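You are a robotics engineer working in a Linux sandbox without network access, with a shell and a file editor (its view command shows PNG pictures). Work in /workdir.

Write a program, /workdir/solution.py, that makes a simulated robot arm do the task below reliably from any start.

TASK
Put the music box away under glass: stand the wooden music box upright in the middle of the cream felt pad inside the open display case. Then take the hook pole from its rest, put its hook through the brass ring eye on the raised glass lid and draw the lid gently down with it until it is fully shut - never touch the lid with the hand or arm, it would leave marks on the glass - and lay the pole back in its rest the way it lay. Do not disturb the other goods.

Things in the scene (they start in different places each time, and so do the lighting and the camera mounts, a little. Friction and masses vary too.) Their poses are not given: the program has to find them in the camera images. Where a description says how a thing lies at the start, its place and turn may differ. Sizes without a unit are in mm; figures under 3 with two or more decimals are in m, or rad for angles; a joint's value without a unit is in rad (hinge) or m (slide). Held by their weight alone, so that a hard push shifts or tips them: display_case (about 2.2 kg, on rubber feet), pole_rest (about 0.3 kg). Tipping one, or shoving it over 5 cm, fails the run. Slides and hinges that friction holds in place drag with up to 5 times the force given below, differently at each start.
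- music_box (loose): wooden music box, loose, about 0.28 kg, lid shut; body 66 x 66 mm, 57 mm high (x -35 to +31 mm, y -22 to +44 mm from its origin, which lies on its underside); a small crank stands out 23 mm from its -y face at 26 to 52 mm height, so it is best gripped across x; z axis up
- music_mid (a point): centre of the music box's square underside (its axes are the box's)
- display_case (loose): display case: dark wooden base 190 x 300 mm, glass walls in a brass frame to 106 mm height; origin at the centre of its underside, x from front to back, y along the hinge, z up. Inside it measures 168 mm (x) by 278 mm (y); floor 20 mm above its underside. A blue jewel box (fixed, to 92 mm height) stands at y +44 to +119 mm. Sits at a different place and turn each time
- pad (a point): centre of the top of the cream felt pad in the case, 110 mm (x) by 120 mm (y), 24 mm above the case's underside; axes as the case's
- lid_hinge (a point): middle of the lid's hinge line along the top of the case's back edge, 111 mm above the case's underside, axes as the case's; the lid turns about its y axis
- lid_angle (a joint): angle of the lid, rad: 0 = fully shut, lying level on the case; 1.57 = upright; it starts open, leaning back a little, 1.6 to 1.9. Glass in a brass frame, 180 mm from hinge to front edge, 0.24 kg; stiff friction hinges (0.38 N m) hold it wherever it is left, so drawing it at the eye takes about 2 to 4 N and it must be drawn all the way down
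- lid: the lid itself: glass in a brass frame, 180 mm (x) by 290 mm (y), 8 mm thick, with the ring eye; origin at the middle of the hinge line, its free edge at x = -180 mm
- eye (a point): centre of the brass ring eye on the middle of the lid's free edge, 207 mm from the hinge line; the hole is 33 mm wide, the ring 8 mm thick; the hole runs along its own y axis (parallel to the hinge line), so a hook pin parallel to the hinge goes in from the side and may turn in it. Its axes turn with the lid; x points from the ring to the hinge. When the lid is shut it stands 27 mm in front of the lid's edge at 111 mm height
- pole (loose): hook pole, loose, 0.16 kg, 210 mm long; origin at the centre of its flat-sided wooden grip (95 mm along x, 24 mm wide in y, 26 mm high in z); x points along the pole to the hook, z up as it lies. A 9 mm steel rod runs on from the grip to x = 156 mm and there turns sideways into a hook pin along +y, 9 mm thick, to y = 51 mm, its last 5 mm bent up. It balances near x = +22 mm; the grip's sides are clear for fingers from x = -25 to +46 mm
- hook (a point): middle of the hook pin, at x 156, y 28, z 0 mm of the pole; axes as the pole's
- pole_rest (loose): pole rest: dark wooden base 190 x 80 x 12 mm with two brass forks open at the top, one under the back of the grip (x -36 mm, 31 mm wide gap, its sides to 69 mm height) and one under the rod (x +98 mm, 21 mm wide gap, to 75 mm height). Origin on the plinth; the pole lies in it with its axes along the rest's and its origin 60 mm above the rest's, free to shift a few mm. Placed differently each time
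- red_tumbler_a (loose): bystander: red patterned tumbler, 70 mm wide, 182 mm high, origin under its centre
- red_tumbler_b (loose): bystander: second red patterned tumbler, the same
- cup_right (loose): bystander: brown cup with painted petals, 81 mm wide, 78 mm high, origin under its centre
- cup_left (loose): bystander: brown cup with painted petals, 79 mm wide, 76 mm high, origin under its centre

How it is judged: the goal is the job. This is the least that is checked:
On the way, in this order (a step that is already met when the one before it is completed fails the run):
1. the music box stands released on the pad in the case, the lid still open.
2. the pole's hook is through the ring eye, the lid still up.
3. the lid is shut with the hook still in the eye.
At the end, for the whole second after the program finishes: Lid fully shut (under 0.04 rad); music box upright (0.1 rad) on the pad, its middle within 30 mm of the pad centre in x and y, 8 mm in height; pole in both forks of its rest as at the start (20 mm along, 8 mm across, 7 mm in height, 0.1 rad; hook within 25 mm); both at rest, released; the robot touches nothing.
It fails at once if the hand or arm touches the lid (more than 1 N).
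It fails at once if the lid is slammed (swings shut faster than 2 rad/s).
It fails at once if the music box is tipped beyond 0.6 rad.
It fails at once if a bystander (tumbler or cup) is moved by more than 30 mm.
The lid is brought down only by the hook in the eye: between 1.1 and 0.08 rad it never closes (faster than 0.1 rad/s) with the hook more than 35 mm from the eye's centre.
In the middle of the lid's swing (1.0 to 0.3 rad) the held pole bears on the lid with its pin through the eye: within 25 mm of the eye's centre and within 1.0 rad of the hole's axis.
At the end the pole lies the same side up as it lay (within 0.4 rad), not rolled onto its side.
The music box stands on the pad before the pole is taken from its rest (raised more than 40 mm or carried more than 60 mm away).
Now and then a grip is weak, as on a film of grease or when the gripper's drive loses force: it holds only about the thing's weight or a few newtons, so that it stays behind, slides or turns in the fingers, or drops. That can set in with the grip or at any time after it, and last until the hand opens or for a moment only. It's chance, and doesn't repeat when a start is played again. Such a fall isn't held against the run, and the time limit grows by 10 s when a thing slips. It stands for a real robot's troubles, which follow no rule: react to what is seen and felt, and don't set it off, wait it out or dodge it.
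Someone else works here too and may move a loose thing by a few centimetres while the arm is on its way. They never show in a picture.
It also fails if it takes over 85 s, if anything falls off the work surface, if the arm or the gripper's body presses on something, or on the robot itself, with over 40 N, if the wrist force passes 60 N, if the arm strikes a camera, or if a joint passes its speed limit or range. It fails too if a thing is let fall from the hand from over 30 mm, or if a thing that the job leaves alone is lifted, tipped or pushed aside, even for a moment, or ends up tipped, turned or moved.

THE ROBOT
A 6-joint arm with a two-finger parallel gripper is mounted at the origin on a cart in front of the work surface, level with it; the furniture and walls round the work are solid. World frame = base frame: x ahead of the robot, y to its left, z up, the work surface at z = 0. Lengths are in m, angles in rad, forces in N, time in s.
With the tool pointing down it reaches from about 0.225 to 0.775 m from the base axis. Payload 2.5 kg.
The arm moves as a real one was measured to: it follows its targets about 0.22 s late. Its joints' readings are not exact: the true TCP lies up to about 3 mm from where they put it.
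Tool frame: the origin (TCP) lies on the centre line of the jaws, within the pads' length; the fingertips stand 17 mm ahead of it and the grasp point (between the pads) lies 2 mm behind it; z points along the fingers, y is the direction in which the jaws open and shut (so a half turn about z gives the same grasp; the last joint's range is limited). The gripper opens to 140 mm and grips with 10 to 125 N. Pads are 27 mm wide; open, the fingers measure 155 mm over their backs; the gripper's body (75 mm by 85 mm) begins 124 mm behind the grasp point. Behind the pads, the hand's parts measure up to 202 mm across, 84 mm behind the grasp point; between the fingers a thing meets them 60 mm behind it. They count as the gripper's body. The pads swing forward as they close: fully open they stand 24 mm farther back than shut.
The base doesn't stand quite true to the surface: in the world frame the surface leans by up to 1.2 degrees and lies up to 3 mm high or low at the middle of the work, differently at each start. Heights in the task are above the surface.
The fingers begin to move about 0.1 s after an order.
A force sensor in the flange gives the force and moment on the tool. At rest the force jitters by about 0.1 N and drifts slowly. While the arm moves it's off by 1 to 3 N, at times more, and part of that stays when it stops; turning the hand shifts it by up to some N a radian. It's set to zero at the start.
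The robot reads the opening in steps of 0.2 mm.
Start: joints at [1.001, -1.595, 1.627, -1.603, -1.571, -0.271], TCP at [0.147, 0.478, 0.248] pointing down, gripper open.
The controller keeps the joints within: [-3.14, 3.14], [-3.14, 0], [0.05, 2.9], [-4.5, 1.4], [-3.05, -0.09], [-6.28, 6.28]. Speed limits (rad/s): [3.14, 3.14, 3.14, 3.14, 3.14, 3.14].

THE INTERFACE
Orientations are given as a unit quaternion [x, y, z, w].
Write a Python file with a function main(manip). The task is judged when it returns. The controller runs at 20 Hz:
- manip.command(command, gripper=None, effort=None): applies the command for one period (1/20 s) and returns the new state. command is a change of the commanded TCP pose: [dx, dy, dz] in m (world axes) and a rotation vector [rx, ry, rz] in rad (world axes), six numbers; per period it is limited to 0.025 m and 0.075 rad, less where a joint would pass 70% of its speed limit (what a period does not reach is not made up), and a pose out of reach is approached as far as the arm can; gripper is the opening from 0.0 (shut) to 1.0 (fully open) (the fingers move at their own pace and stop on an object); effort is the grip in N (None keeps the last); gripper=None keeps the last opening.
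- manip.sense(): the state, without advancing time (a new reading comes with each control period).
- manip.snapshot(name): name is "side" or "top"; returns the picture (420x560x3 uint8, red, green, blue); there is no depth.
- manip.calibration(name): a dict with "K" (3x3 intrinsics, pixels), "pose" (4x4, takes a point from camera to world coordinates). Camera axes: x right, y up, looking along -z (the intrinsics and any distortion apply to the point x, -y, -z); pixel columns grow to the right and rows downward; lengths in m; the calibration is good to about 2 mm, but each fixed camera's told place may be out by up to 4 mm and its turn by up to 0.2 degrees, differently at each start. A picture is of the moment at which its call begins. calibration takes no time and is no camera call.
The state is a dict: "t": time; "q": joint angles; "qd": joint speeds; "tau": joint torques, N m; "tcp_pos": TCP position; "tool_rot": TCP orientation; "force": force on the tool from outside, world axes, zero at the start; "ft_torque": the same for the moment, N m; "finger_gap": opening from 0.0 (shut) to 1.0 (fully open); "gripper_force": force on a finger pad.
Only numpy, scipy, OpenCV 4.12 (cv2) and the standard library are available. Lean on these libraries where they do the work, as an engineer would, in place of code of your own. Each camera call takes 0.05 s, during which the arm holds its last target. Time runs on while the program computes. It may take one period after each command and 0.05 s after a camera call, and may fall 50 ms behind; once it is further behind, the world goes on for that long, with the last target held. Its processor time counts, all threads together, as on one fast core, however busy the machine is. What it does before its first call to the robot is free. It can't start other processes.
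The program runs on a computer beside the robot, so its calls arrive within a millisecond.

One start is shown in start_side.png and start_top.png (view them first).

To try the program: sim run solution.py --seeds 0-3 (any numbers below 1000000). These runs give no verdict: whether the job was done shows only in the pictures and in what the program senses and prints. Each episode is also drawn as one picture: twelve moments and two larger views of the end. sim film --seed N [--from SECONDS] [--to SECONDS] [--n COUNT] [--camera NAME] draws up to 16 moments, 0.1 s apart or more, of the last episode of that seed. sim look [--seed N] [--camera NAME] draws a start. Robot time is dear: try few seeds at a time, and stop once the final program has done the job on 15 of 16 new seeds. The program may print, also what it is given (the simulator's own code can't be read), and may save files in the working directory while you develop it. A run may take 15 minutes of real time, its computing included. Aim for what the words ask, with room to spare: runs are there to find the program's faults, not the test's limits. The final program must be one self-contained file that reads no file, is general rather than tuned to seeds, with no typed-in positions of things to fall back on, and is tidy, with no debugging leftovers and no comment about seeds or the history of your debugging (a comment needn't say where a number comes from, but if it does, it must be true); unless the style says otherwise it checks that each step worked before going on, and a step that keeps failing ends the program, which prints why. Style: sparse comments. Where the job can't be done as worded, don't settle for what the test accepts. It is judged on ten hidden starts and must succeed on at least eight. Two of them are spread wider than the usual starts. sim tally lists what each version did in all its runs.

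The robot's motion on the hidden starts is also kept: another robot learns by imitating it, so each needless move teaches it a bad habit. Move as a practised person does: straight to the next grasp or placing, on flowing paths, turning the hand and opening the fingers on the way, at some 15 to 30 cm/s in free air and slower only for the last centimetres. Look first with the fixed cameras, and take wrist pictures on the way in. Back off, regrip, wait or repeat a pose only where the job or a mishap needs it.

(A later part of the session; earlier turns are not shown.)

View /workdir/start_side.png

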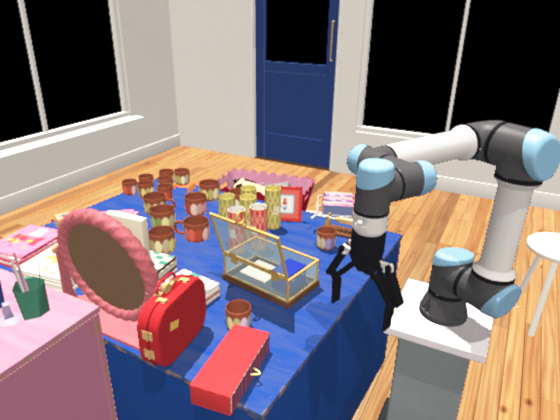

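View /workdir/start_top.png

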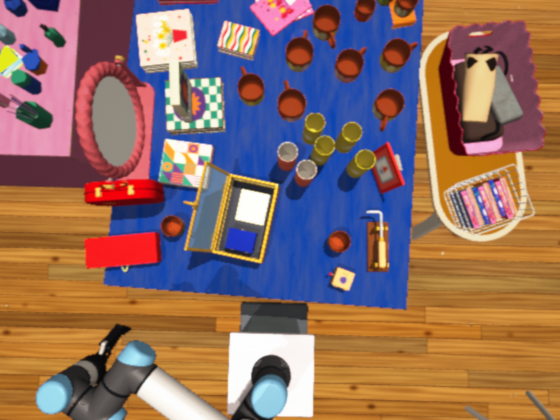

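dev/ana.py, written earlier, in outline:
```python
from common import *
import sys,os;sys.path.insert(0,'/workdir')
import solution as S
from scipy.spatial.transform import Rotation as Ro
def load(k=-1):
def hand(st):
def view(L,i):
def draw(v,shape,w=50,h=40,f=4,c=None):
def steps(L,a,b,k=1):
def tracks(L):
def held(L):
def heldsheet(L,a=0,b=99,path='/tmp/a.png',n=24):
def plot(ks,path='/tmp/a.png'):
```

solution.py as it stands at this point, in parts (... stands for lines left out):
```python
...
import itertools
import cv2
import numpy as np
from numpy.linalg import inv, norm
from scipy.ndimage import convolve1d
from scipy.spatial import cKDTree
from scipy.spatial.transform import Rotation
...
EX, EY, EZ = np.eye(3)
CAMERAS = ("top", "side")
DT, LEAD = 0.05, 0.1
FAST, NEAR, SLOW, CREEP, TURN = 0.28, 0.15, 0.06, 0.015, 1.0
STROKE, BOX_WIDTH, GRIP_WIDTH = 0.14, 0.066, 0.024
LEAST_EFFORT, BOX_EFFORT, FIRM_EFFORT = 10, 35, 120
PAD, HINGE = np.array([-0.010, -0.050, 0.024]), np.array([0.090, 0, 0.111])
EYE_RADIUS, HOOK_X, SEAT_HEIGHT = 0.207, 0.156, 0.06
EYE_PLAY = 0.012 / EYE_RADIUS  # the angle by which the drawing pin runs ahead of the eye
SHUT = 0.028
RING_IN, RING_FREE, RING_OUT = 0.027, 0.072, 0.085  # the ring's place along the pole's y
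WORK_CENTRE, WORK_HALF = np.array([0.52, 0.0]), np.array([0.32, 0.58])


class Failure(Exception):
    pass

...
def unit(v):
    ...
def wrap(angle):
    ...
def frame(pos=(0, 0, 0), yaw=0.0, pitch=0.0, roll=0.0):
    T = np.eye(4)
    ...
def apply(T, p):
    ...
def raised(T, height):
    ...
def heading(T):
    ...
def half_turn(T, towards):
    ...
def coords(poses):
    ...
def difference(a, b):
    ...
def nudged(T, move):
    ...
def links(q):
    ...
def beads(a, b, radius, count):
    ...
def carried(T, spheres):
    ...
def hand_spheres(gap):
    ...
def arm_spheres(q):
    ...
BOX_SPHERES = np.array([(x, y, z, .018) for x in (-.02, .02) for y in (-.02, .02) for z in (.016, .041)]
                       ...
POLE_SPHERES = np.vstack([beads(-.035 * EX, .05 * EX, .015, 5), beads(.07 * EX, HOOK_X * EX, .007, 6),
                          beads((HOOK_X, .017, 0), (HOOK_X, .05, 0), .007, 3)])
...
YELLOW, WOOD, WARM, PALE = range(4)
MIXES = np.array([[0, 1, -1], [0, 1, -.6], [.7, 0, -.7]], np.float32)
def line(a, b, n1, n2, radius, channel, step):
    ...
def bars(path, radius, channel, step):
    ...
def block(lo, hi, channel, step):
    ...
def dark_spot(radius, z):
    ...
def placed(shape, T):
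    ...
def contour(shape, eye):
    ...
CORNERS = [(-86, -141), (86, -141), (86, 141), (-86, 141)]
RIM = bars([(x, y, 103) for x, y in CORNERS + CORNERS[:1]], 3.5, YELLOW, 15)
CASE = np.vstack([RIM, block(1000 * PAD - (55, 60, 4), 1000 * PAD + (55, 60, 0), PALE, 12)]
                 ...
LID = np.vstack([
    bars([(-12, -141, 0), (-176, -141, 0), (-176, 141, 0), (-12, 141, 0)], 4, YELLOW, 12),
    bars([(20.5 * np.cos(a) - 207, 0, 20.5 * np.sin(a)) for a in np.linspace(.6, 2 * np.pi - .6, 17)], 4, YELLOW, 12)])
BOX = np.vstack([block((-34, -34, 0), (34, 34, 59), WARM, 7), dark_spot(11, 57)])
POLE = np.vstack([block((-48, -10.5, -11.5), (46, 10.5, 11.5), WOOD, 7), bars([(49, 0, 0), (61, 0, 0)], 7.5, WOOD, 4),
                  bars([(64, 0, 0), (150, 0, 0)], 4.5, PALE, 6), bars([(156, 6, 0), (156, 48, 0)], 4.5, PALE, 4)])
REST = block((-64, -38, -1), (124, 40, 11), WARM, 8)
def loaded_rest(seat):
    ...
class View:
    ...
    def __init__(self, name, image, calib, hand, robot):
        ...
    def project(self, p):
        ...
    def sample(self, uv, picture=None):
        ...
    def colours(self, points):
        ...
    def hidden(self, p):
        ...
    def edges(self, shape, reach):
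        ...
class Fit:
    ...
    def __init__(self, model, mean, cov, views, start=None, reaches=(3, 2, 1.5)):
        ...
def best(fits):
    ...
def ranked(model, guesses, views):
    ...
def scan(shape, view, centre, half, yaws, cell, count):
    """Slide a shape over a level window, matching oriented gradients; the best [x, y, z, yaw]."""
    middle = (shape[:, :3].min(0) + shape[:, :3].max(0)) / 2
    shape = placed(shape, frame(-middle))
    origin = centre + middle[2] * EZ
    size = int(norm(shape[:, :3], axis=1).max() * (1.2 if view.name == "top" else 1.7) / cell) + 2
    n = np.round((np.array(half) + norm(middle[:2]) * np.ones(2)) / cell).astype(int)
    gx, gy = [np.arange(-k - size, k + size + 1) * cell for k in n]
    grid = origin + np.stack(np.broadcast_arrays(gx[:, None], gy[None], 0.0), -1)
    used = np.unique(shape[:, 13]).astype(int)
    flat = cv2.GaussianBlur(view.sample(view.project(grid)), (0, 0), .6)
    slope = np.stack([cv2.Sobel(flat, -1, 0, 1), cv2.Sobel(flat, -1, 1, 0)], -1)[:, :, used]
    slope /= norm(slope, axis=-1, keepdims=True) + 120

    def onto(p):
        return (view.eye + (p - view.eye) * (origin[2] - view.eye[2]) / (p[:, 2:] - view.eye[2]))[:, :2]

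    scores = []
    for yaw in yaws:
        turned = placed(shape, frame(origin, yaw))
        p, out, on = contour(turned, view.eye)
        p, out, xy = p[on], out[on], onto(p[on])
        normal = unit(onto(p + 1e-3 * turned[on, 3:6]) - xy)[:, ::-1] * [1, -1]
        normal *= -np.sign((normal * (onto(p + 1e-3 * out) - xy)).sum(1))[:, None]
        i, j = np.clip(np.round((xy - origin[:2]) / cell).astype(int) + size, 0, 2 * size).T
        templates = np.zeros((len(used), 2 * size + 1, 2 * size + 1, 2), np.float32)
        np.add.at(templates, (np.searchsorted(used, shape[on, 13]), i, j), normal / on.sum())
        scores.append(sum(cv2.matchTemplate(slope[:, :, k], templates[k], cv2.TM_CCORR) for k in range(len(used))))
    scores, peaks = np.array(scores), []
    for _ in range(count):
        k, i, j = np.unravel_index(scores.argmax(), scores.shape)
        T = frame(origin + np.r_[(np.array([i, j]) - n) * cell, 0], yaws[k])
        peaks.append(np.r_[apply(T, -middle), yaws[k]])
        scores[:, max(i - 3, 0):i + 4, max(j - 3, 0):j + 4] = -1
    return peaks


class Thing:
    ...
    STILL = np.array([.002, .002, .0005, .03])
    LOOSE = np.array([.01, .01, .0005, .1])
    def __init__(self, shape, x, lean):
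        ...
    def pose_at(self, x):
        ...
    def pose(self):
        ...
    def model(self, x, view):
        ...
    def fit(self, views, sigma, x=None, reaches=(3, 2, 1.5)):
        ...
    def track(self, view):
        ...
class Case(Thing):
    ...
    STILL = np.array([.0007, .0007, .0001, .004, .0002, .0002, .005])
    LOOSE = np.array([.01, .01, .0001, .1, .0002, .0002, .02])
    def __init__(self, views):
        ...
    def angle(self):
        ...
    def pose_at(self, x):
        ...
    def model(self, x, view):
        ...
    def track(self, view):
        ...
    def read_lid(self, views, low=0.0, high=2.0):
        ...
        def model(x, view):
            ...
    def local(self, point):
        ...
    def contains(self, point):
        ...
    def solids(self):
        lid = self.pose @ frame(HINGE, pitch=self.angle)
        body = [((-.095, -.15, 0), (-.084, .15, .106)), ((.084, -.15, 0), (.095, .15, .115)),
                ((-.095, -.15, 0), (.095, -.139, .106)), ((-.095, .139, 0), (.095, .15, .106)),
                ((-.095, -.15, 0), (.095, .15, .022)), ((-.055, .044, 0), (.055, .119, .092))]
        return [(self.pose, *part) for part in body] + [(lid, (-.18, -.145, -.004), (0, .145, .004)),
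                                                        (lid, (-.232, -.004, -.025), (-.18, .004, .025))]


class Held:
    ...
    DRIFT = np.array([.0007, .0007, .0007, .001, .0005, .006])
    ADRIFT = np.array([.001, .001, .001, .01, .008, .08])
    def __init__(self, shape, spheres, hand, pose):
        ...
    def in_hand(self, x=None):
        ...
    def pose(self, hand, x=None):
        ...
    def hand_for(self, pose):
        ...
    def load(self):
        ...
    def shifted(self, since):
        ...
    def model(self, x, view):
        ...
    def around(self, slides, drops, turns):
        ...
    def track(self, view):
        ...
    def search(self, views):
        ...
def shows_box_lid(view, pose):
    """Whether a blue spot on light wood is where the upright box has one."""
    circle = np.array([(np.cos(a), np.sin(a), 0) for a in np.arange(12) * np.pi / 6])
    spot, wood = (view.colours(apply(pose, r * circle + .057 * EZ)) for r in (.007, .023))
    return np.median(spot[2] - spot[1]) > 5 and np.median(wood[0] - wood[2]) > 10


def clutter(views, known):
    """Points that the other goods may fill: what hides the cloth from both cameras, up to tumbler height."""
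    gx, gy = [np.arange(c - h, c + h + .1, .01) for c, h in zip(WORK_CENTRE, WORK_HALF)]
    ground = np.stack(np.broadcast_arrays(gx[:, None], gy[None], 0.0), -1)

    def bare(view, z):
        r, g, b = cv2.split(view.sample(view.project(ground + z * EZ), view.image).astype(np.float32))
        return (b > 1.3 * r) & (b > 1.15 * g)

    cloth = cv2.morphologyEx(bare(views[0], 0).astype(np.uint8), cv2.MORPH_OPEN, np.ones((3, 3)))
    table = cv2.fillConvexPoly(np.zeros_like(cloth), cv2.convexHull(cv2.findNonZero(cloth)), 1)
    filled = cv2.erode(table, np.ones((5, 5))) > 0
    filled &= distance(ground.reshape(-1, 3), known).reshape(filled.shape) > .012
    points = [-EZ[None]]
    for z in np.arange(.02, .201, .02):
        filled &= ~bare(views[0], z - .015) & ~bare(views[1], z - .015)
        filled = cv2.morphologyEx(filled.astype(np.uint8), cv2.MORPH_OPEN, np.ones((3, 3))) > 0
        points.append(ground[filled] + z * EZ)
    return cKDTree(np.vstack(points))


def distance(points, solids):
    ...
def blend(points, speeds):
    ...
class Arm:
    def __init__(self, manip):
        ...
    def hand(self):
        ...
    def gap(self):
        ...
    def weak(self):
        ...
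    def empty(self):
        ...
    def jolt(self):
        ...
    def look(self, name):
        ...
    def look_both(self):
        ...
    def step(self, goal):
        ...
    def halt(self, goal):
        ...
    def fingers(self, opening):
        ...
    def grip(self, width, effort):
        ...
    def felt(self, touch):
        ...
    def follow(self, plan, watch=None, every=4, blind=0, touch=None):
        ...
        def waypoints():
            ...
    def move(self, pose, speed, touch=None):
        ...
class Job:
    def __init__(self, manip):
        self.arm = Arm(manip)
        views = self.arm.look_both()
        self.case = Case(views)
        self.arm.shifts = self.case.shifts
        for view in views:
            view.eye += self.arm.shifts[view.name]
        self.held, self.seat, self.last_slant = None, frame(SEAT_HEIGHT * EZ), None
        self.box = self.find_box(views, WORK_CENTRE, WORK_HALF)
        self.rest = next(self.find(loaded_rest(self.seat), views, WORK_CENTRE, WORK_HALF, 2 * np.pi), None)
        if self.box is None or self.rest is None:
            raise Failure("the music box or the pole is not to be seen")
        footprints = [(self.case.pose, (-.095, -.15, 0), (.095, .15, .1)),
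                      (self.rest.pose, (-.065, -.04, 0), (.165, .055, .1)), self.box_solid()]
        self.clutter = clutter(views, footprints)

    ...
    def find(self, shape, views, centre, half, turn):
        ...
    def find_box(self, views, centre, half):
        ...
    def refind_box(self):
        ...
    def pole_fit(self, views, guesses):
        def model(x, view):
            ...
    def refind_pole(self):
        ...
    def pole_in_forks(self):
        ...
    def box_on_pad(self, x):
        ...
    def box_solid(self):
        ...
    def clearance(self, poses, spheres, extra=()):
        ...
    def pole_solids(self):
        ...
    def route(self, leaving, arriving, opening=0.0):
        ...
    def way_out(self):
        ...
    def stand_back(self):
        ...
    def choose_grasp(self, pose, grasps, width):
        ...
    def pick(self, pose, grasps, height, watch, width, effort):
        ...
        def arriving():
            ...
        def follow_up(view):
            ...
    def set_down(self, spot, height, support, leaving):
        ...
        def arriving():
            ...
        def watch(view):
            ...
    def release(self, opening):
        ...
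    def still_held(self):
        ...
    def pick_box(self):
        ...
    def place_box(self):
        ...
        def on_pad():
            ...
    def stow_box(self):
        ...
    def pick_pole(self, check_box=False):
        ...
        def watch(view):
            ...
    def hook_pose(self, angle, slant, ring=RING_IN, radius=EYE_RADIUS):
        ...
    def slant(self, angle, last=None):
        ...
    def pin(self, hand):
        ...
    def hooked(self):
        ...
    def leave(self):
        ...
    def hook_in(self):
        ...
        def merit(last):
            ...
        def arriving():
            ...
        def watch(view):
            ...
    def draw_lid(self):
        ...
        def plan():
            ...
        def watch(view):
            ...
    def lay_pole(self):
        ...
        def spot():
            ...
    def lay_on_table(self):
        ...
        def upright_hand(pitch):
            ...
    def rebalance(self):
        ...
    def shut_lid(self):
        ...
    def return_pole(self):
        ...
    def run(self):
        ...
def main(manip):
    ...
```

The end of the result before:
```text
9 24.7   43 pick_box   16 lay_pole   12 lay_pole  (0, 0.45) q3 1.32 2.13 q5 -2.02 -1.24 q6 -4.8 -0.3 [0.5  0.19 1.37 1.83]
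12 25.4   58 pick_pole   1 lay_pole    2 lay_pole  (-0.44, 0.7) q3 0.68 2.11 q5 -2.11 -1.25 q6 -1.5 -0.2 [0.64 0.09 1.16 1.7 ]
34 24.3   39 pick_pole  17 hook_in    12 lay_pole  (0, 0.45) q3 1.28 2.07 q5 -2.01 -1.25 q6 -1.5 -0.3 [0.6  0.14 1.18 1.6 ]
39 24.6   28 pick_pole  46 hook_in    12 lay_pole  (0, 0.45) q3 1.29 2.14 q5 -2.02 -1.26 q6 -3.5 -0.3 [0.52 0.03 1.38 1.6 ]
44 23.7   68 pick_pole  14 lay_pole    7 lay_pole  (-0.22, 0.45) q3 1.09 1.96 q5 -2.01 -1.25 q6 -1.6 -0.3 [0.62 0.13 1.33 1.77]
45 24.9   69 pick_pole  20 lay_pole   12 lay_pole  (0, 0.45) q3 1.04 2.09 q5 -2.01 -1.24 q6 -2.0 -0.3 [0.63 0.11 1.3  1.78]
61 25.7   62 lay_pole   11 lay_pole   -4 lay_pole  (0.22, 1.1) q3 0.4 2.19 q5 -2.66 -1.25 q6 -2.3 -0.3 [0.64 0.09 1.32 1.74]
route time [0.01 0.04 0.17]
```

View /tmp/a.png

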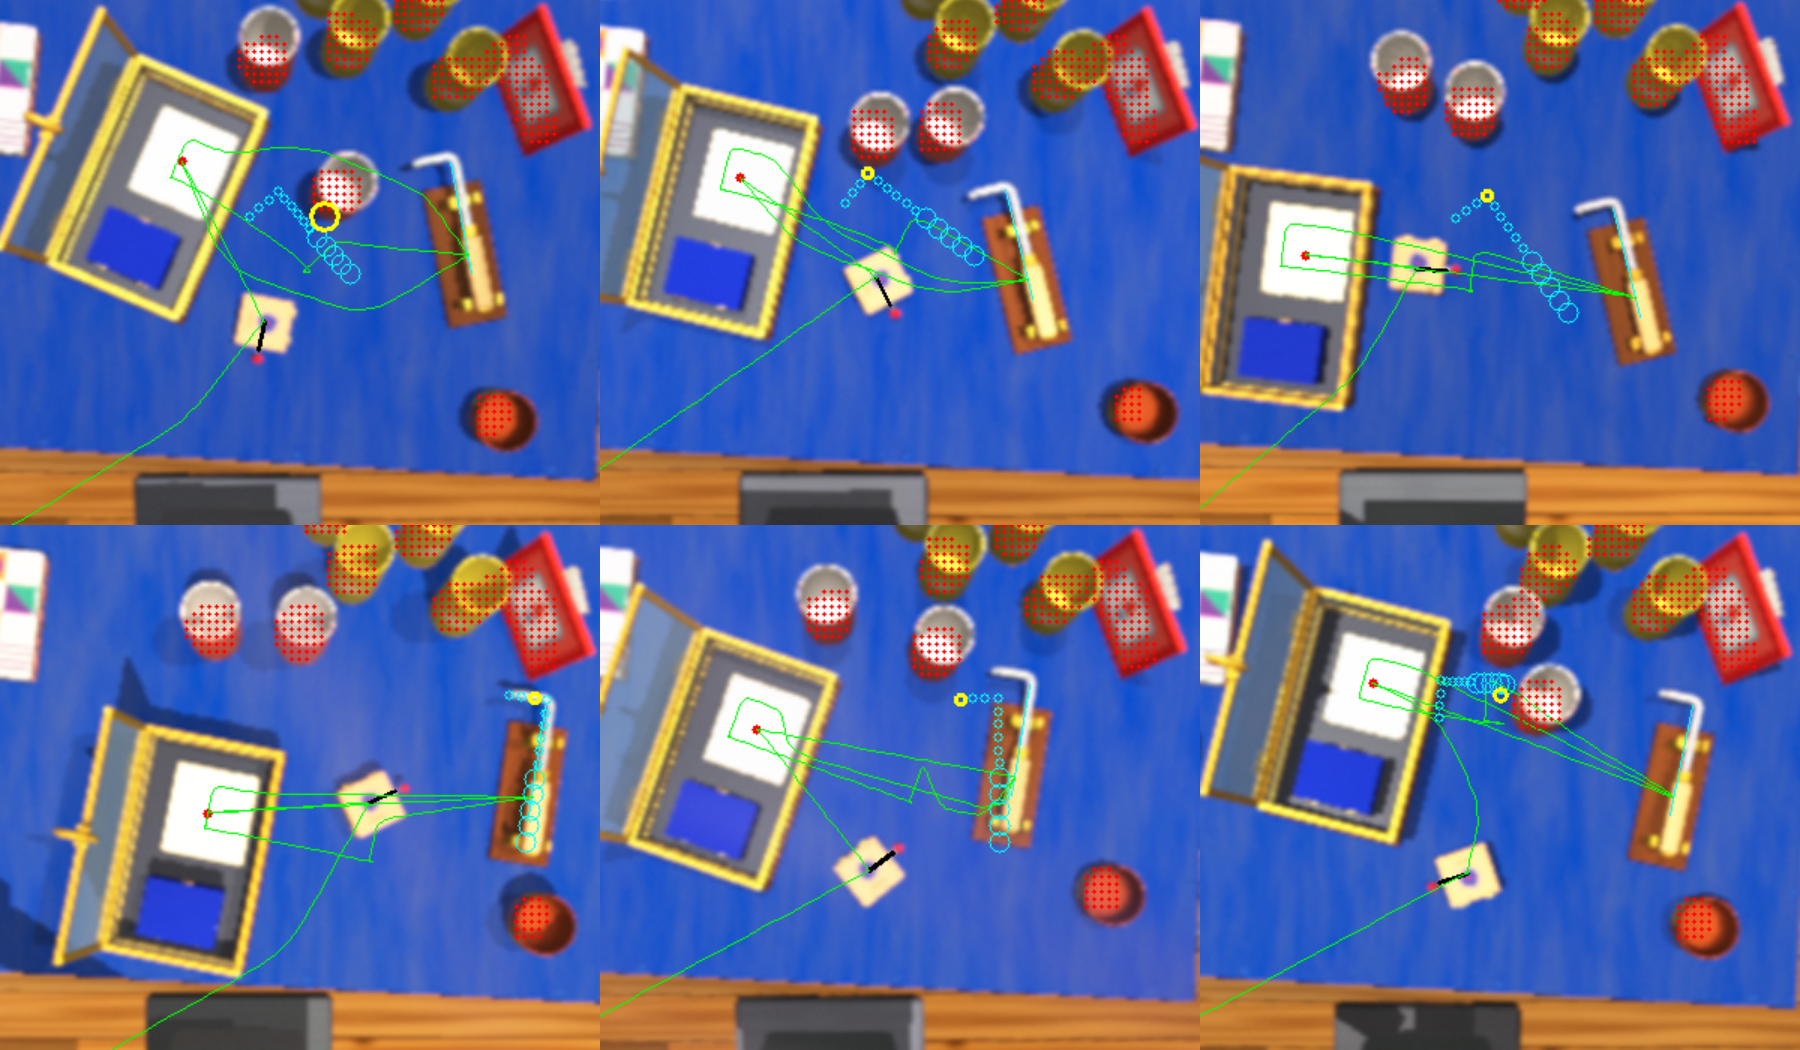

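```bash
cd /workdir; python3 - <<'E'
s=open('solution.py').read()
def rep(a,b,n=1):
    global s
    assert s.count(a)>=1,a
    s=s.replace(a,b)
rep("def clutter(views, known):","def clutter(views, table, known):")
rep('''gy[None], 0.0), -1)

    def bare''','''gy[None], 0.0), -1)
    ground[..., 2] -= apply(inv(table), ground)[..., 2]

    def bare''')
rep("    table = cv2.fillConvexPoly(","    covered = cv2.fillConvexPoly(");rep("cv2.erode(table,","cv2.erode(covered,")
rep("np.arange(.02, .201, .02):","np.linspace(.02, TALLEST, 10):")
rep("SHUT = 0.028\n","SHUT, TALLEST = 0.028, 0.182\n")
rep("clutter(views, footprints)","clutter(views, self.case.pose, footprints)")
rep('''        body = [((-.095, -.15, 0), (-.084, .15, .106)), ((.084, -.15, 0), (.095, .15, .115)),
                ((-.095, -.15, 0), (.095, -.139, .106)), ((-.095, .139, 0), (.095, .15, .106)),''','''        body = [((-.091, -.146, 0), (-.083, .146, .106)), ((.083, -.146, 0), (.095, .146, .115)),
                ((-.091, -.146, 0), (.091, -.138, .106)), ((-.091, .138, 0), (.091, .146, .106)),''')
open('solution.py','w').write(s)
E
cd dev; OMP_NUM_THREADS=1 python3 dry.py | awk '$5<22 || $3<35 || $7<10 || !/\(0, 0.45\)/';  OMP_NUM_THREADS=1 python3 dry.py 12 61; cd ..; python3 dev/mk.py; for s in 12 137; do sim run dev/logged.py --seeds $s; done
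```

```text
9 24.8   43 pick_box   14 lay_pole   15 pick_pole (0, 0.45) q3 1.32 2.13 q5 -2.02 -1.24 q6 -4.8 -0.3 [0.5  0.19 1.37 1.83]
12 24.9   58 pick_pole   0 lay_pole   15 place_box (0, 1.1) q3 0.3 2.11 q5 -2.51 -1.25 q6 -1.5 -0.2 [0.64 0.09 1.16 1.7 ]
34 24.2   39 pick_pole  17 hook_in    15 pick_pole (0, 0.45) q3 1.28 2.07 q5 -2.01 -1.25 q6 -1.5 -0.3 [0.6  0.14 1.18 1.6 ]
39 24.5   28 pick_pole  43 hook_in    15 pick_pole (0, 0.45) q3 1.29 2.14 q5 -2.02 -1.26 q6 -3.5 -0.3 [0.52 0.03 1.38 1.6 ]
44 23.7   68 pick_pole  14 lay_pole   11 lay_pole  (-0.22, 0.45) q3 1.09 1.96 q5 -2.01 -1.25 q6 -1.6 -0.3 [0.62 0.13 1.33 1.77]
45 24.9   69 pick_pole  20 hook_in    15 pick_pole (0, 0.45) q3 1.04 2.09 q5 -2.01 -1.24 q6 -2.0 -0.3 [0.63 0.11 1.3  1.78]
61 25.4   62 lay_pole   19 lay_pole   -0 lay_pole  (0.22, 1.1) q3 0.4 2.19 q5 -2.66 -1.25 q6 -2.3 -0.3 [0.64 0.09 1.32 1.74]
route time [0.01 0.04 0.13]
   worst at 20.950000000000163 [ 640.61 -117.25  192.89    8.  ] [630.97 -98.72 207.12] [(20.55, 16), (20.75, 4), (20.95, 0), (21.1, 1), (21.3, 3), (21.45, 17)]
12 24.9   58 pick_pole   0 lay_pole   15 place_box (0, 1.1) q3 0.3 2.11 q5 -2.51 -1.25 q6 -1.5 -0.2 [0.64 0.09 1.16 1.7 ]
   worst at 21.000000000000163 [672.61 -95.69 194.14   8.  ] [689.14 -83.32 208.73] [(19.75, 19), (19.9, 19), (20.15, 19), (20.3, 19), (20.5, 19), (20.65, 19), (20.85, 19), (21.0, 18)]
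61 25.4   62 lay_pole   19 lay_pole   -0 lay_pole  (0.22, 1.1) q3 0.4 2.19 q5 -2.66 -1.25 q6 -2.3 -0.3 [0.64 0.09 1.32 1.74]
route time [0.04 0.08 0.13]
seed 12: stopped at 23.74 s: the force at the wrist passed 60 N (23.74 s, 1.18 s of it while the program computed)
  peaks (forces smoothed over 0.04 s; joint_speed as a share of its limit): {'wrist_N': 69.61, 'joint_speed': 0.56}
  printed:
    lid 0.007 seat [0.   0.   0.06 0.   0.   0.  ] box [ 0.0002 -0.0006 -0.    ] endpitch (0, 1.1)
    /workdir/data/run_21807740.pkl pick_box@0.9 place_box@4.7 pick_pole@8.5 hook_in@12.3 draw_lid@16.7 lay_pole@20.2
seed 12 drawn, picture: /workdir/pics/film_93_12.png
1 run
seed 137: ran (27.64 s, 1.14 s of it while the program computed)
  peaks (forces smoothed over 0.04 s; joint_speed as a share of its limit): {'wrist_N': 13.54, 'joint_speed': 0.41}; upsets: ['music_box was moved 26 mm at 2.6 s']
  printed:
    26.34 done: box on the pad, lid shut, pole in its rest
    lid 0.01 seat [-0.0005  0.      0.0583 -0.0072 -0.013   0.0303] box [ 0.0001 -0.0001 -0.    ] endpitch (0.22, 1.1)
    /workdir/data/run_21813028.pkl pick_box@0.9 place_box@4.7 pick_pole@8.2 hook_in@11.8 draw_lid@16.4 lay_pole@20.1 refind_pole@26.2
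seed 137 drawn, picture: /workdir/pics/film_94_137.png
1 run
```

```bash
cd /workdir/dev; python3 -c "
from ana import *
L=load(21807740);steps(L,20.2,24,1);print([(round(s[3]['t'],2),s[3]['q'].round(2)) for s in L['steps'][-70::8]]);held(dict(L,held=L['held'][-12:]));crops(L,20,24,None,n=20,w=60,h=50,f=3)
L=load(21813028);print();steps(L,20.1,23.5,3)"
```

View /tmp/a.png

```text
20.43 [-0.03 -0.05  0.31] [593.2  -88.5  220.96] [ 1.14  1.11 -0.03] gap 20.0 gf 118 [-0.81  0.77  3.98] [ 1.37 -0.3  -0.04]
20.48 [-0.06 -0.11  0.71] [593.19 -88.51 221.01] [ 1.14  1.11 -0.03] gap 20.0 gf 118 [-0.71  1.08  3.62] [ 1.48 -0.37 -0.03]
20.52 [-0.12 -0.2   1.31] [593.16 -88.54 221.11] [ 1.14  1.11 -0.03] gap 20.0 gf 118 [-0.79  0.96  2.9 ] [ 1.61 -0.48 -0.01]
20.57 [-0.11 -0.31  1.88] [593.11 -88.57 221.32] [ 1.14  1.11 -0.03] gap 20.0 gf 118 [-0.4   1.13  1.04] [ 1.87 -0.68  0.02]
20.62 [ 0.14 -0.47  2.17] [593.04 -88.64 221.75] [ 1.14  1.11 -0.03] gap 20.0 gf 118 [-0.68  0.54 -0.74] [ 2.12 -0.86  0.06]
20.68 [ 0.71 -0.69  2.02] [592.98 -88.79 222.59] [ 1.14  1.11 -0.03] gap 20.0 gf 118 [-0.64  0.84 -0.67] [ 2.11 -0.86  0.05]
20.73 [ 2.73 -1.53  1.87] [593.   -89.04 223.84] [ 1.14  1.11 -0.03] gap 20.0 gf 118 [-0.35  0.23 -0.72] [ 2.09 -0.84  0.03]
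20.82 [ 4.3  -1.95  0.55] [594.01 -90.03 226.94] [ 1.14  1.11 -0.03] gap 20.0 gf 118 [-0.73 -0.35 -0.66] [ 2.03 -0.83  0.08]
20.88 [ 3.51 -1.47 -0.17] [594.97 -90.67 228.26] [ 1.14  1.11 -0.03] gap 20.0 gf 118 [-1.47  0.68  0.1 ] [ 2.08 -0.81  0.01]
20.93 [ 3.59 -1.5  -0.22] [596.57 -91.53 229.31] [ 1.14  1.11 -0.03] gap 20.0 gf 118 [-1.54  1.44 -0.22] [ 2.06 -0.8   0.02]
20.98 [ 3.46 -1.46 -0.13] [598.77 -92.59 230.04] [ 1.14  1.11 -0.03] gap 20.0 gf 118 [-1.06  0.25 -0.29] [ 2.06 -0.82  0.06]
21.02 [ 4.9  -2.1   0.01] [601.4  -93.8  230.49] [ 1.14  1.11 -0.03] gap 20.0 gf 118 [-1.41  0.78 -0.28] [ 2.07 -0.82  0.07]
21.12 [ 4.82 -2.08  0.06] [607.59 -96.53 230.88] [ 1.14  1.11 -0.03] gap 20.0 gf 118 [-0.84  0.74  0.15] [ 2.07 -0.85  0.11]
21.18 [ 3.21 -1.4   0.06] [610.52 -97.83 230.93] [ 1.14  1.11 -0.03] gap 20.0 gf 118 [-1.61  0.66 -0.  ] [ 2.1  -0.85  0.07]
21.23 [ 3.22 -1.57  0.33] [613.6  -99.15 231.01] [ 1.14  1.11 -0.03] gap 20.0 gf 118 [-1.2   0.08  0.02] [ 2.1  -0.84  0.08]
21.27 [ 3.26 -2.25  1.35] [ 616.79 -100.54  231.09] [ 1.14  1.11 -0.03] gap 20.0 gf 118 [-0.63  0.47 -0.45] [ 2.1  -0.84  0.07]
21.32 [ 5.05 -6.16  6.27] [ 620.01 -102.    231.24] [ 1.14  1.11 -0.03] gap 20.0 gf 118 [-1.48  0.45 -0.13] [ 2.14 -0.85  0.06]
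21.43 [ 5.25 -9.57 11.45] [ 626.79 -106.18  233.42] [ 1.13  1.11 -0.03] gap 20.0 gf 117 [-0.78  0.5   0.05] [ 2.07 -0.89  0.16]
21.48 [ 3.61 -8.29 10.54] [ 629.92 -108.88  235.61] [ 1.13  1.1  -0.03] gap 20.0 gf 117 [-0.77  2.02 -1.58] [ 2.38 -0.92 -0.05]
21.52 [ 3.65 -9.01 11.64] [ 633.33 -112.67  239.42] [ 1.12  1.09 -0.02] gap 20.0 gf 117 [-1.51  1.8  -2.55] [ 2.35 -0.95 -0.05]
21.57 [ 3.65 -9.11 11.78] [ 637.12 -117.87  245.45] [ 1.1   1.07 -0.02] gap 20.0 gf 118 [-1.83  0.71 -2.4 ] [ 2.26 -0.97 -0.03]
21.62 [  5.25 -13.02  16.4 ] [ 641.17 -124.28  253.28] [ 1.08  1.05 -0.02] gap 20.0 gf 118 [-2.09  0.76 -0.88] [ 2.17 -0.99  0.03]
21.73 [  4.19 -12.44  13.98] [ 649.56 -139.02  271.85] [ 1.03  1.   -0.03] gap 20.0 gf 118 [-0.   -1.46  1.03] [ 1.53 -1.    0.28]
21.77 [ 1.26 -8.06  6.69] [ 652.62 -145.44  279.82] [ 1.01  0.97 -0.03] gap 20.0 gf 118 [-1.82  0.35  0.09] [ 1.69 -1.    0.14]
21.82 [-0.29 -7.86  4.08] [ 655.49 -151.19  286.99] [ 1.    0.95 -0.03] gap 20.0 gf 118 [-0.34 -0.16 -0.22] [ 1.74 -1.04  0.08]
21.88 [-1.77 -7.67  1.6 ] [ 658.24 -156.99  293.77] [ 0.98  0.93 -0.03] gap 20.0 gf 118 [-0.19  1.24 -0.02] [ 1.62 -1.05  0.09]
21.93 [ -4.4  -10.98  -0.71] [ 660.29 -162.89  299.58] [ 0.95  0.91 -0.03] gap 20.0 gf 118 [0.65 1.8  0.41] [ 1.55 -1.1   0.15]
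22.02 [ -4.83 -10.83  -1.49] [ 659.4  -176.22  306.04] [ 0.9   0.85 -0.03] gap 20.0 gf 118 [ 0.58 -0.47  0.87] [ 1.3  -1.05  0.16]
22.07 [-3.34 -8.16 -0.64] [ 657.46 -182.71  307.48] [ 0.87  0.82 -0.03] gap 20.0 gf 118 [ 0.83  1.82 -0.31] [ 1.48 -1.13  0.09]
22.12 [-2.8  -7.54 -0.13] [ 654.83 -189.3   307.73] [ 0.84  0.79 -0.03] gap 20.0 gf 117 [-0.06  1.96 -0.87] [ 1.46 -1.13  0.04]
22.18 [-2.72 -7.55  0.  ] [ 651.86 -196.46  307.74] [ 0.81  0.75 -0.04] gap 20.0 gf 117 [-0.63  1.69  0.11] [ 1.31 -1.14  0.08]
22.23 [ -4.01 -11.13  -0.  ] [ 648.85 -203.91  307.81] [ 0.78  0.71 -0.04] gap 20.0 gf 117 [-0.21  1.38 -0.42] [ 1.19 -1.12  0.08]
22.32 [ -4.01 -11.14   0.  ] [ 642.87 -219.44  307.89] [ 0.71  0.64 -0.04] gap 20.0 gf 117 [-1.23 -0.82 -0.11] [ 0.77 -0.98  0.14]
22.38 [-2.89 -7.83 -0.22] [ 640.26 -226.57  308.05] [ 0.68  0.6  -0.04] gap 20.0 gf 117 [-0.78  1.82 -0.72] [ 0.96 -1.07  0.06]
22.43 [-2.9  -7.05 -1.25] [ 637.74 -233.64  307.94] [ 0.65  0.56 -0.04] gap 20.0 gf 117 [ 0.31  1.75 -0.87] [ 0.89 -1.04  0.04]
22.48 [-3.17 -6.07 -3.39] [ 635.1  -241.12  307.81] [ 0.61  0.53 -0.04] gap 20.0 gf 117 [ 0.4   1.14 -0.96] [ 0.76 -0.98  0.07]
22.52 [-2.74 -3.26 -5.39] [ 632.41 -248.61  307.42] [ 0.58  0.49 -0.05] gap 20.0 gf 117 [-0.45  0.85 -1.62] [ 0.61 -0.91  0.08]
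22.62 [-2.75 -2.29 -6.63] [ 627.01 -261.87  304.72] [ 0.52  0.42 -0.05] gap 20.0 gf 117 [-1.28 -0.23 -0.81] [ 0.33 -0.73  0.1 ]
22.68 [-3.21 -2.12 -8.43] [ 624.73 -266.54  302.7 ] [ 0.5   0.4  -0.05] gap 20.0 gf 117 [-0.58  1.54 -0.34] [ 0.36 -0.73  0.07]
22.73 [-3.38 -1.88 -9.34] [ 622.7  -270.22  299.66] [ 0.48  0.38 -0.05] gap 20.0 gf 117 [-0.87  0.54 -0.03] [ 0.42 -0.74  0.08]
22.77 [ -3.6   -1.83 -10.16] [ 620.53 -273.36  295.21] [ 0.47  0.36 -0.05] gap 20.0 gf 117 [-1.03  1.51  0.09] [ 0.37 -0.73  0.08]
22.82 [ -3.87  -1.93 -10.95] [ 618.1  -276.12  289.34] [ 0.46  0.34 -0.05] gap 20.0 gf 117 [ 0.04  1.1  -0.78] [ 0.37 -0.7   0.06]
22.93 [ -4.17  -2.09 -11.78] [ 612.38 -280.75  274.45] [ 0.43  0.31 -0.05] gap 20.0 gf 117 [-0.61  1.41 -1.36] [ 0.31 -0.64  0.07]
22.98 [ -4.82  -2.43 -13.61] [ 609.62 -282.46  267.25] [ 0.42  0.3  -0.05] gap 20.0 gf 117 [ 0.74  1.96 -0.11] [ 0.37 -0.63  0.04]
23.02 [ -5.09  -2.57 -14.37] [ 606.89 -284.17  259.49] [ 0.41  0.29 -0.05] gap 20.0 gf 117 [0.12 2.02 0.38] [ 0.36 -0.65  0.04]
23.07 [ -5.36  -2.71 -15.12] [ 603.76 -286.09  250.27] [ 0.4   0.28 -0.05] gap 20.0 gf 117 [-0.03  2.07  0.91] [ 0.35 -0.63  0.04]
23.12 [ -5.63  -2.85 -15.95] [ 600.13 -288.27  239.51] [ 0.38  0.26 -0.05] gap 20.0 gf 117 [-0.34  2.29  0.9 ] [ 0.32 -0.59  0.04]
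23.23 [ -5.85  -3.04 -16.94] [ 591.52 -292.99  214.9 ] [ 0.36  0.23 -0.05] gap 20.0 gf 117 [-1.    2.3  -1.49] [ 0.2  -0.44  0.02]
23.27 [ -6.36  -3.35 -19.29] [ 587.4  -294.97  203.65] [ 0.34  0.21 -0.05] gap 20.0 gf 117 [-0.19  1.81  0.39] [ 0.3  -0.48  0.03]
23.32 [ -6.29  -3.35 -20.98] [ 583.47 -297.17  191.94] [ 0.33  0.2  -0.05] gap 20.0 gf 117 [0.23 2.37 1.44] [ 0.25 -0.49  0.04]
23.38 [ -5.87  -3.16 -23.58] [ 579.12 -299.77  178.28] [ 0.31  0.18 -0.05] gap 20.0 gf 117 [0.67 2.59 0.97] [ 0.22 -0.44  0.05]
23.43 [ -2.84  -1.57 -22.81] [ 574.33 -302.72  162.34] [ 0.3   0.16 -0.05] gap 20.0 gf 117 [-0.55  3.56  0.33] [ 0.17 -0.36  0.02]
23.52 [ 0.66  0.32 -7.65] [ 564.45 -308.23  125.62] [ 0.26  0.12 -0.05] gap 20.0 gf 117 [-0.4   1.49 -4.45] [ 0.04 -0.17  0.01]
23.57 [ 0.21  0.1  -3.91] [ 560.29 -309.76  109.99] [ 0.25  0.11 -0.05] gap 20.0 gf 117 [-0.23  1.58 -2.92] [ 0.07 -0.1   0.02]
23.62 [ 0.05  0.02 -3.18] [ 557.46 -310.69   97.53] [ 0.24  0.1  -0.05] gap 20.0 gf 117 [-0.65  1.43 -3.96] [ 0.04 -0.11  0.02]
23.68 [ 0.   -0.   -2.64] [ 555.6  -311.18   87.67] [ 0.24  0.09 -0.05] gap 20.0 gf 119 [-3.06  2.45 13.19] [ 0.62 -0.11  0.04]
23.73 [ 0.68 12.11  8.54] [ 555.38 -312.02   81.8 ] [ 0.24  0.09 -0.06] gap 20.0 gf 129 [-18.63  23.24  92.7 ] [ 6.09  6.49 -0.38]
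[(19.52, array([ 0.05, -0.96,  1.11, -1.06, -2.47, -0.78])), (19.93, array([ 0.07, -0.92,  1.09, -1.01, -2.5 , -0.71])), (20.57, array([ 0.07, -0.92,  1.09, -1.  , -2.5 , -0.71])), (21.02, array([ 0.06, -0.9 ,  1.05, -0.98, -2.51, -0.71])), (21.52, array([ 0.02, -0.83,  0.88, -0.93, -2.5 , -0.75])), (22.02, array([-0.14, -0.62,  0.2 , -0.66, -2.3 , -0.87])), (22.48, array([-0.35, -0.76,  0.33, -0.86, -2.02, -0.91])), (22.98, array([-0.5 , -0.99,  0.8 , -1.23, -1.84, -0.91])), (23.43, array([-0.61, -1.15,  1.3 , -1.67, -1.73, -0.91]))]
19.12 top [  2.36   2.62  -1.33 -22.62   2.15 -19.81] False (0.73, 0.26)
19.32 side [  1.91   2.12  -0.47 -22.31   1.12 -23.64] False (0.6, 0.9)
20.73 side [  1.67   1.89  -0.02 -22.14   0.64 -24.03] False (0.56, 0.9)
21.02 top [  1.12   2.74  -0.12 -22.47   1.   -24.24] False (0.48, 0.43)
21.32 side [  1.12   2.72  -0.17 -22.37   1.   -23.72] False (0.52, 0.9)
21.62 top [  1.12   2.72  -0.17 -22.37   1.   -23.72] False (0.46, 0.39)
21.93 side [  1.23   2.76  -0.01 -22.01   0.96 -26.67] False (0.52, 0.91)
22.23 top [  1.23   2.76  -0.01 -22.01   0.96 -26.67] False (0.66, 0.14)
22.52 side [  1.08   2.37   0.44 -21.77   1.37 -25.87] False (0.41, 0.91)
22.82 top [  1.08   2.37   0.44 -21.77   1.37 -25.87] False (0.0, 0.0)
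23.12 side [  1.29   3.05  -0.17 -22.2    0.92 -23.21] False (0.53, 0.93)
23.43 top [  1.29   3.05  -0.17 -22.2    0.92 -23.21] False (0.84, 0.31)

20.34 [-0.06 -0.1   0.71] [640.91 -85.88 220.49] [ 1.53  1.11 -0.01] gap 20.0 gf 118 [-1.29 -4.72  1.18] [1.36 0.09 0.02]
20.49 [-0.02 -0.32  2.31] [640.73 -85.95 221.12] [ 1.53  1.11 -0.01] gap 20.0 gf 118 [-0.87 -4.55 -2.87] [ 2.3  -0.1   0.08]
20.69 [ 3.94 -0.27  1.01] [641.27 -86.7  226.58] [ 1.53  1.11 -0.01] gap 20.0 gf 118 [-1.15 -4.13 -2.84] [ 2.23 -0.11  0.07]
20.84 [ 3.86 -0.1  -0.23] [645.44 -87.33 230.38] [ 1.53  1.11 -0.01] gap 20.0 gf 118 [-1.39 -4.73 -2.95] [ 2.25 -0.09  0.03]
21.04 [ 3.5  -0.12  0.01] [657.59 -87.93 231.57] [ 1.53  1.11 -0.  ] gap 20.0 gf 118 [-1.22 -4.71 -2.27] [ 2.28 -0.09  0.05]
21.19 [ 2.46 -2.43  3.39] [667.81 -88.31 231.73] [ 1.53  1.11 -0.  ] gap 20.0 gf 118 [-0.79 -4.49 -2.25] [ 2.29 -0.11  0.08]
21.39 [-3.9  -6.08  8.95] [677.83 -91.8  235.96] [ 1.51  1.1  -0.  ] gap 20.0 gf 117 [-1.09 -3.75 -4.  ] [ 2.51 -0.18  0.08]
21.59 [-5.03 -7.83 11.51] [ 674.7  -108.4   258.97] [ 1.39  1.02 -0.01] gap 20.0 gf 118 [-0.09 -5.64 -2.04] [ 1.94 -0.41  0.18]
21.74 [-3.68 -5.9   5.85] [ 666.07 -124.27  281.68] [ 1.28  0.95 -0.01] gap 20.0 gf 118 [-0.06 -3.85 -2.52] [ 2.09 -0.63  0.08]
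21.94 [-3.82 -6.13 -0.81] [ 650.64 -149.73  311.59] [ 1.1   0.84 -0.01] gap 20.0 gf 118 [-0.11 -3.01 -1.53] [ 1.64 -0.82  0.07]
22.09 [-5.44 -8.73 -0.14] [ 638.   -167.23  319.13] [ 0.98  0.76 -0.01] gap 20.0 gf 118 [-0.77 -4.02 -2.22] [ 1.42 -0.95  0.08]
22.29 [-3.68 -5.9   0.  ] [ 622.05 -190.48  320.32] [ 0.81  0.65 -0.01] gap 20.0 gf 117 [-0.39 -2.51 -2.9 ] [ 1.16 -1.08  0.05]
22.49 [-5.44 -8.73  0.  ] [ 606.56 -214.42  320.3 ] [ 0.63  0.55 -0.01] gap 20.0 gf 117 [-1.11 -4.71 -2.37] [ 0.62 -0.98  0.12]
22.64 [-3.66 -5.88 -0.14] [ 595.95 -231.4   320.46] [ 0.51  0.47 -0.01] gap 20.0 gf 117 [-0.63 -2.98 -3.18] [ 0.6  -1.01  0.07]
22.84 [-2.87 -4.65 -8.83] [ 581.49 -255.17  319.34] [ 0.34  0.36 -0.01] gap 20.0 gf 117 [ 0.51 -3.68 -1.72] [ 0.36 -0.8   0.06]
22.99 [ -2.33  -3.82 -14.33] [ 572.53 -271.27  307.3 ] [ 0.23  0.29 -0.01] gap 20.0 gf 117 [-0.1  -5.45 -1.1 ] [ 0.17 -0.6   0.08]
23.19 [ -3.3   -5.13 -17.28] [ 563.24 -287.39  271.4 ] [ 0.12  0.22 -0.01] gap 20.0 gf 117 [-0.09 -4.65 -0.09] [ 0.16 -0.53  0.07]
23.39 [ -3.75  -5.93 -19.52] [ 553.39 -304.63  216.92] [-0.01  0.14 -0.01] gap 20.0 gf 117 [-0.43 -5.16 -4.11] [-0.05 -0.31  0.09]
```

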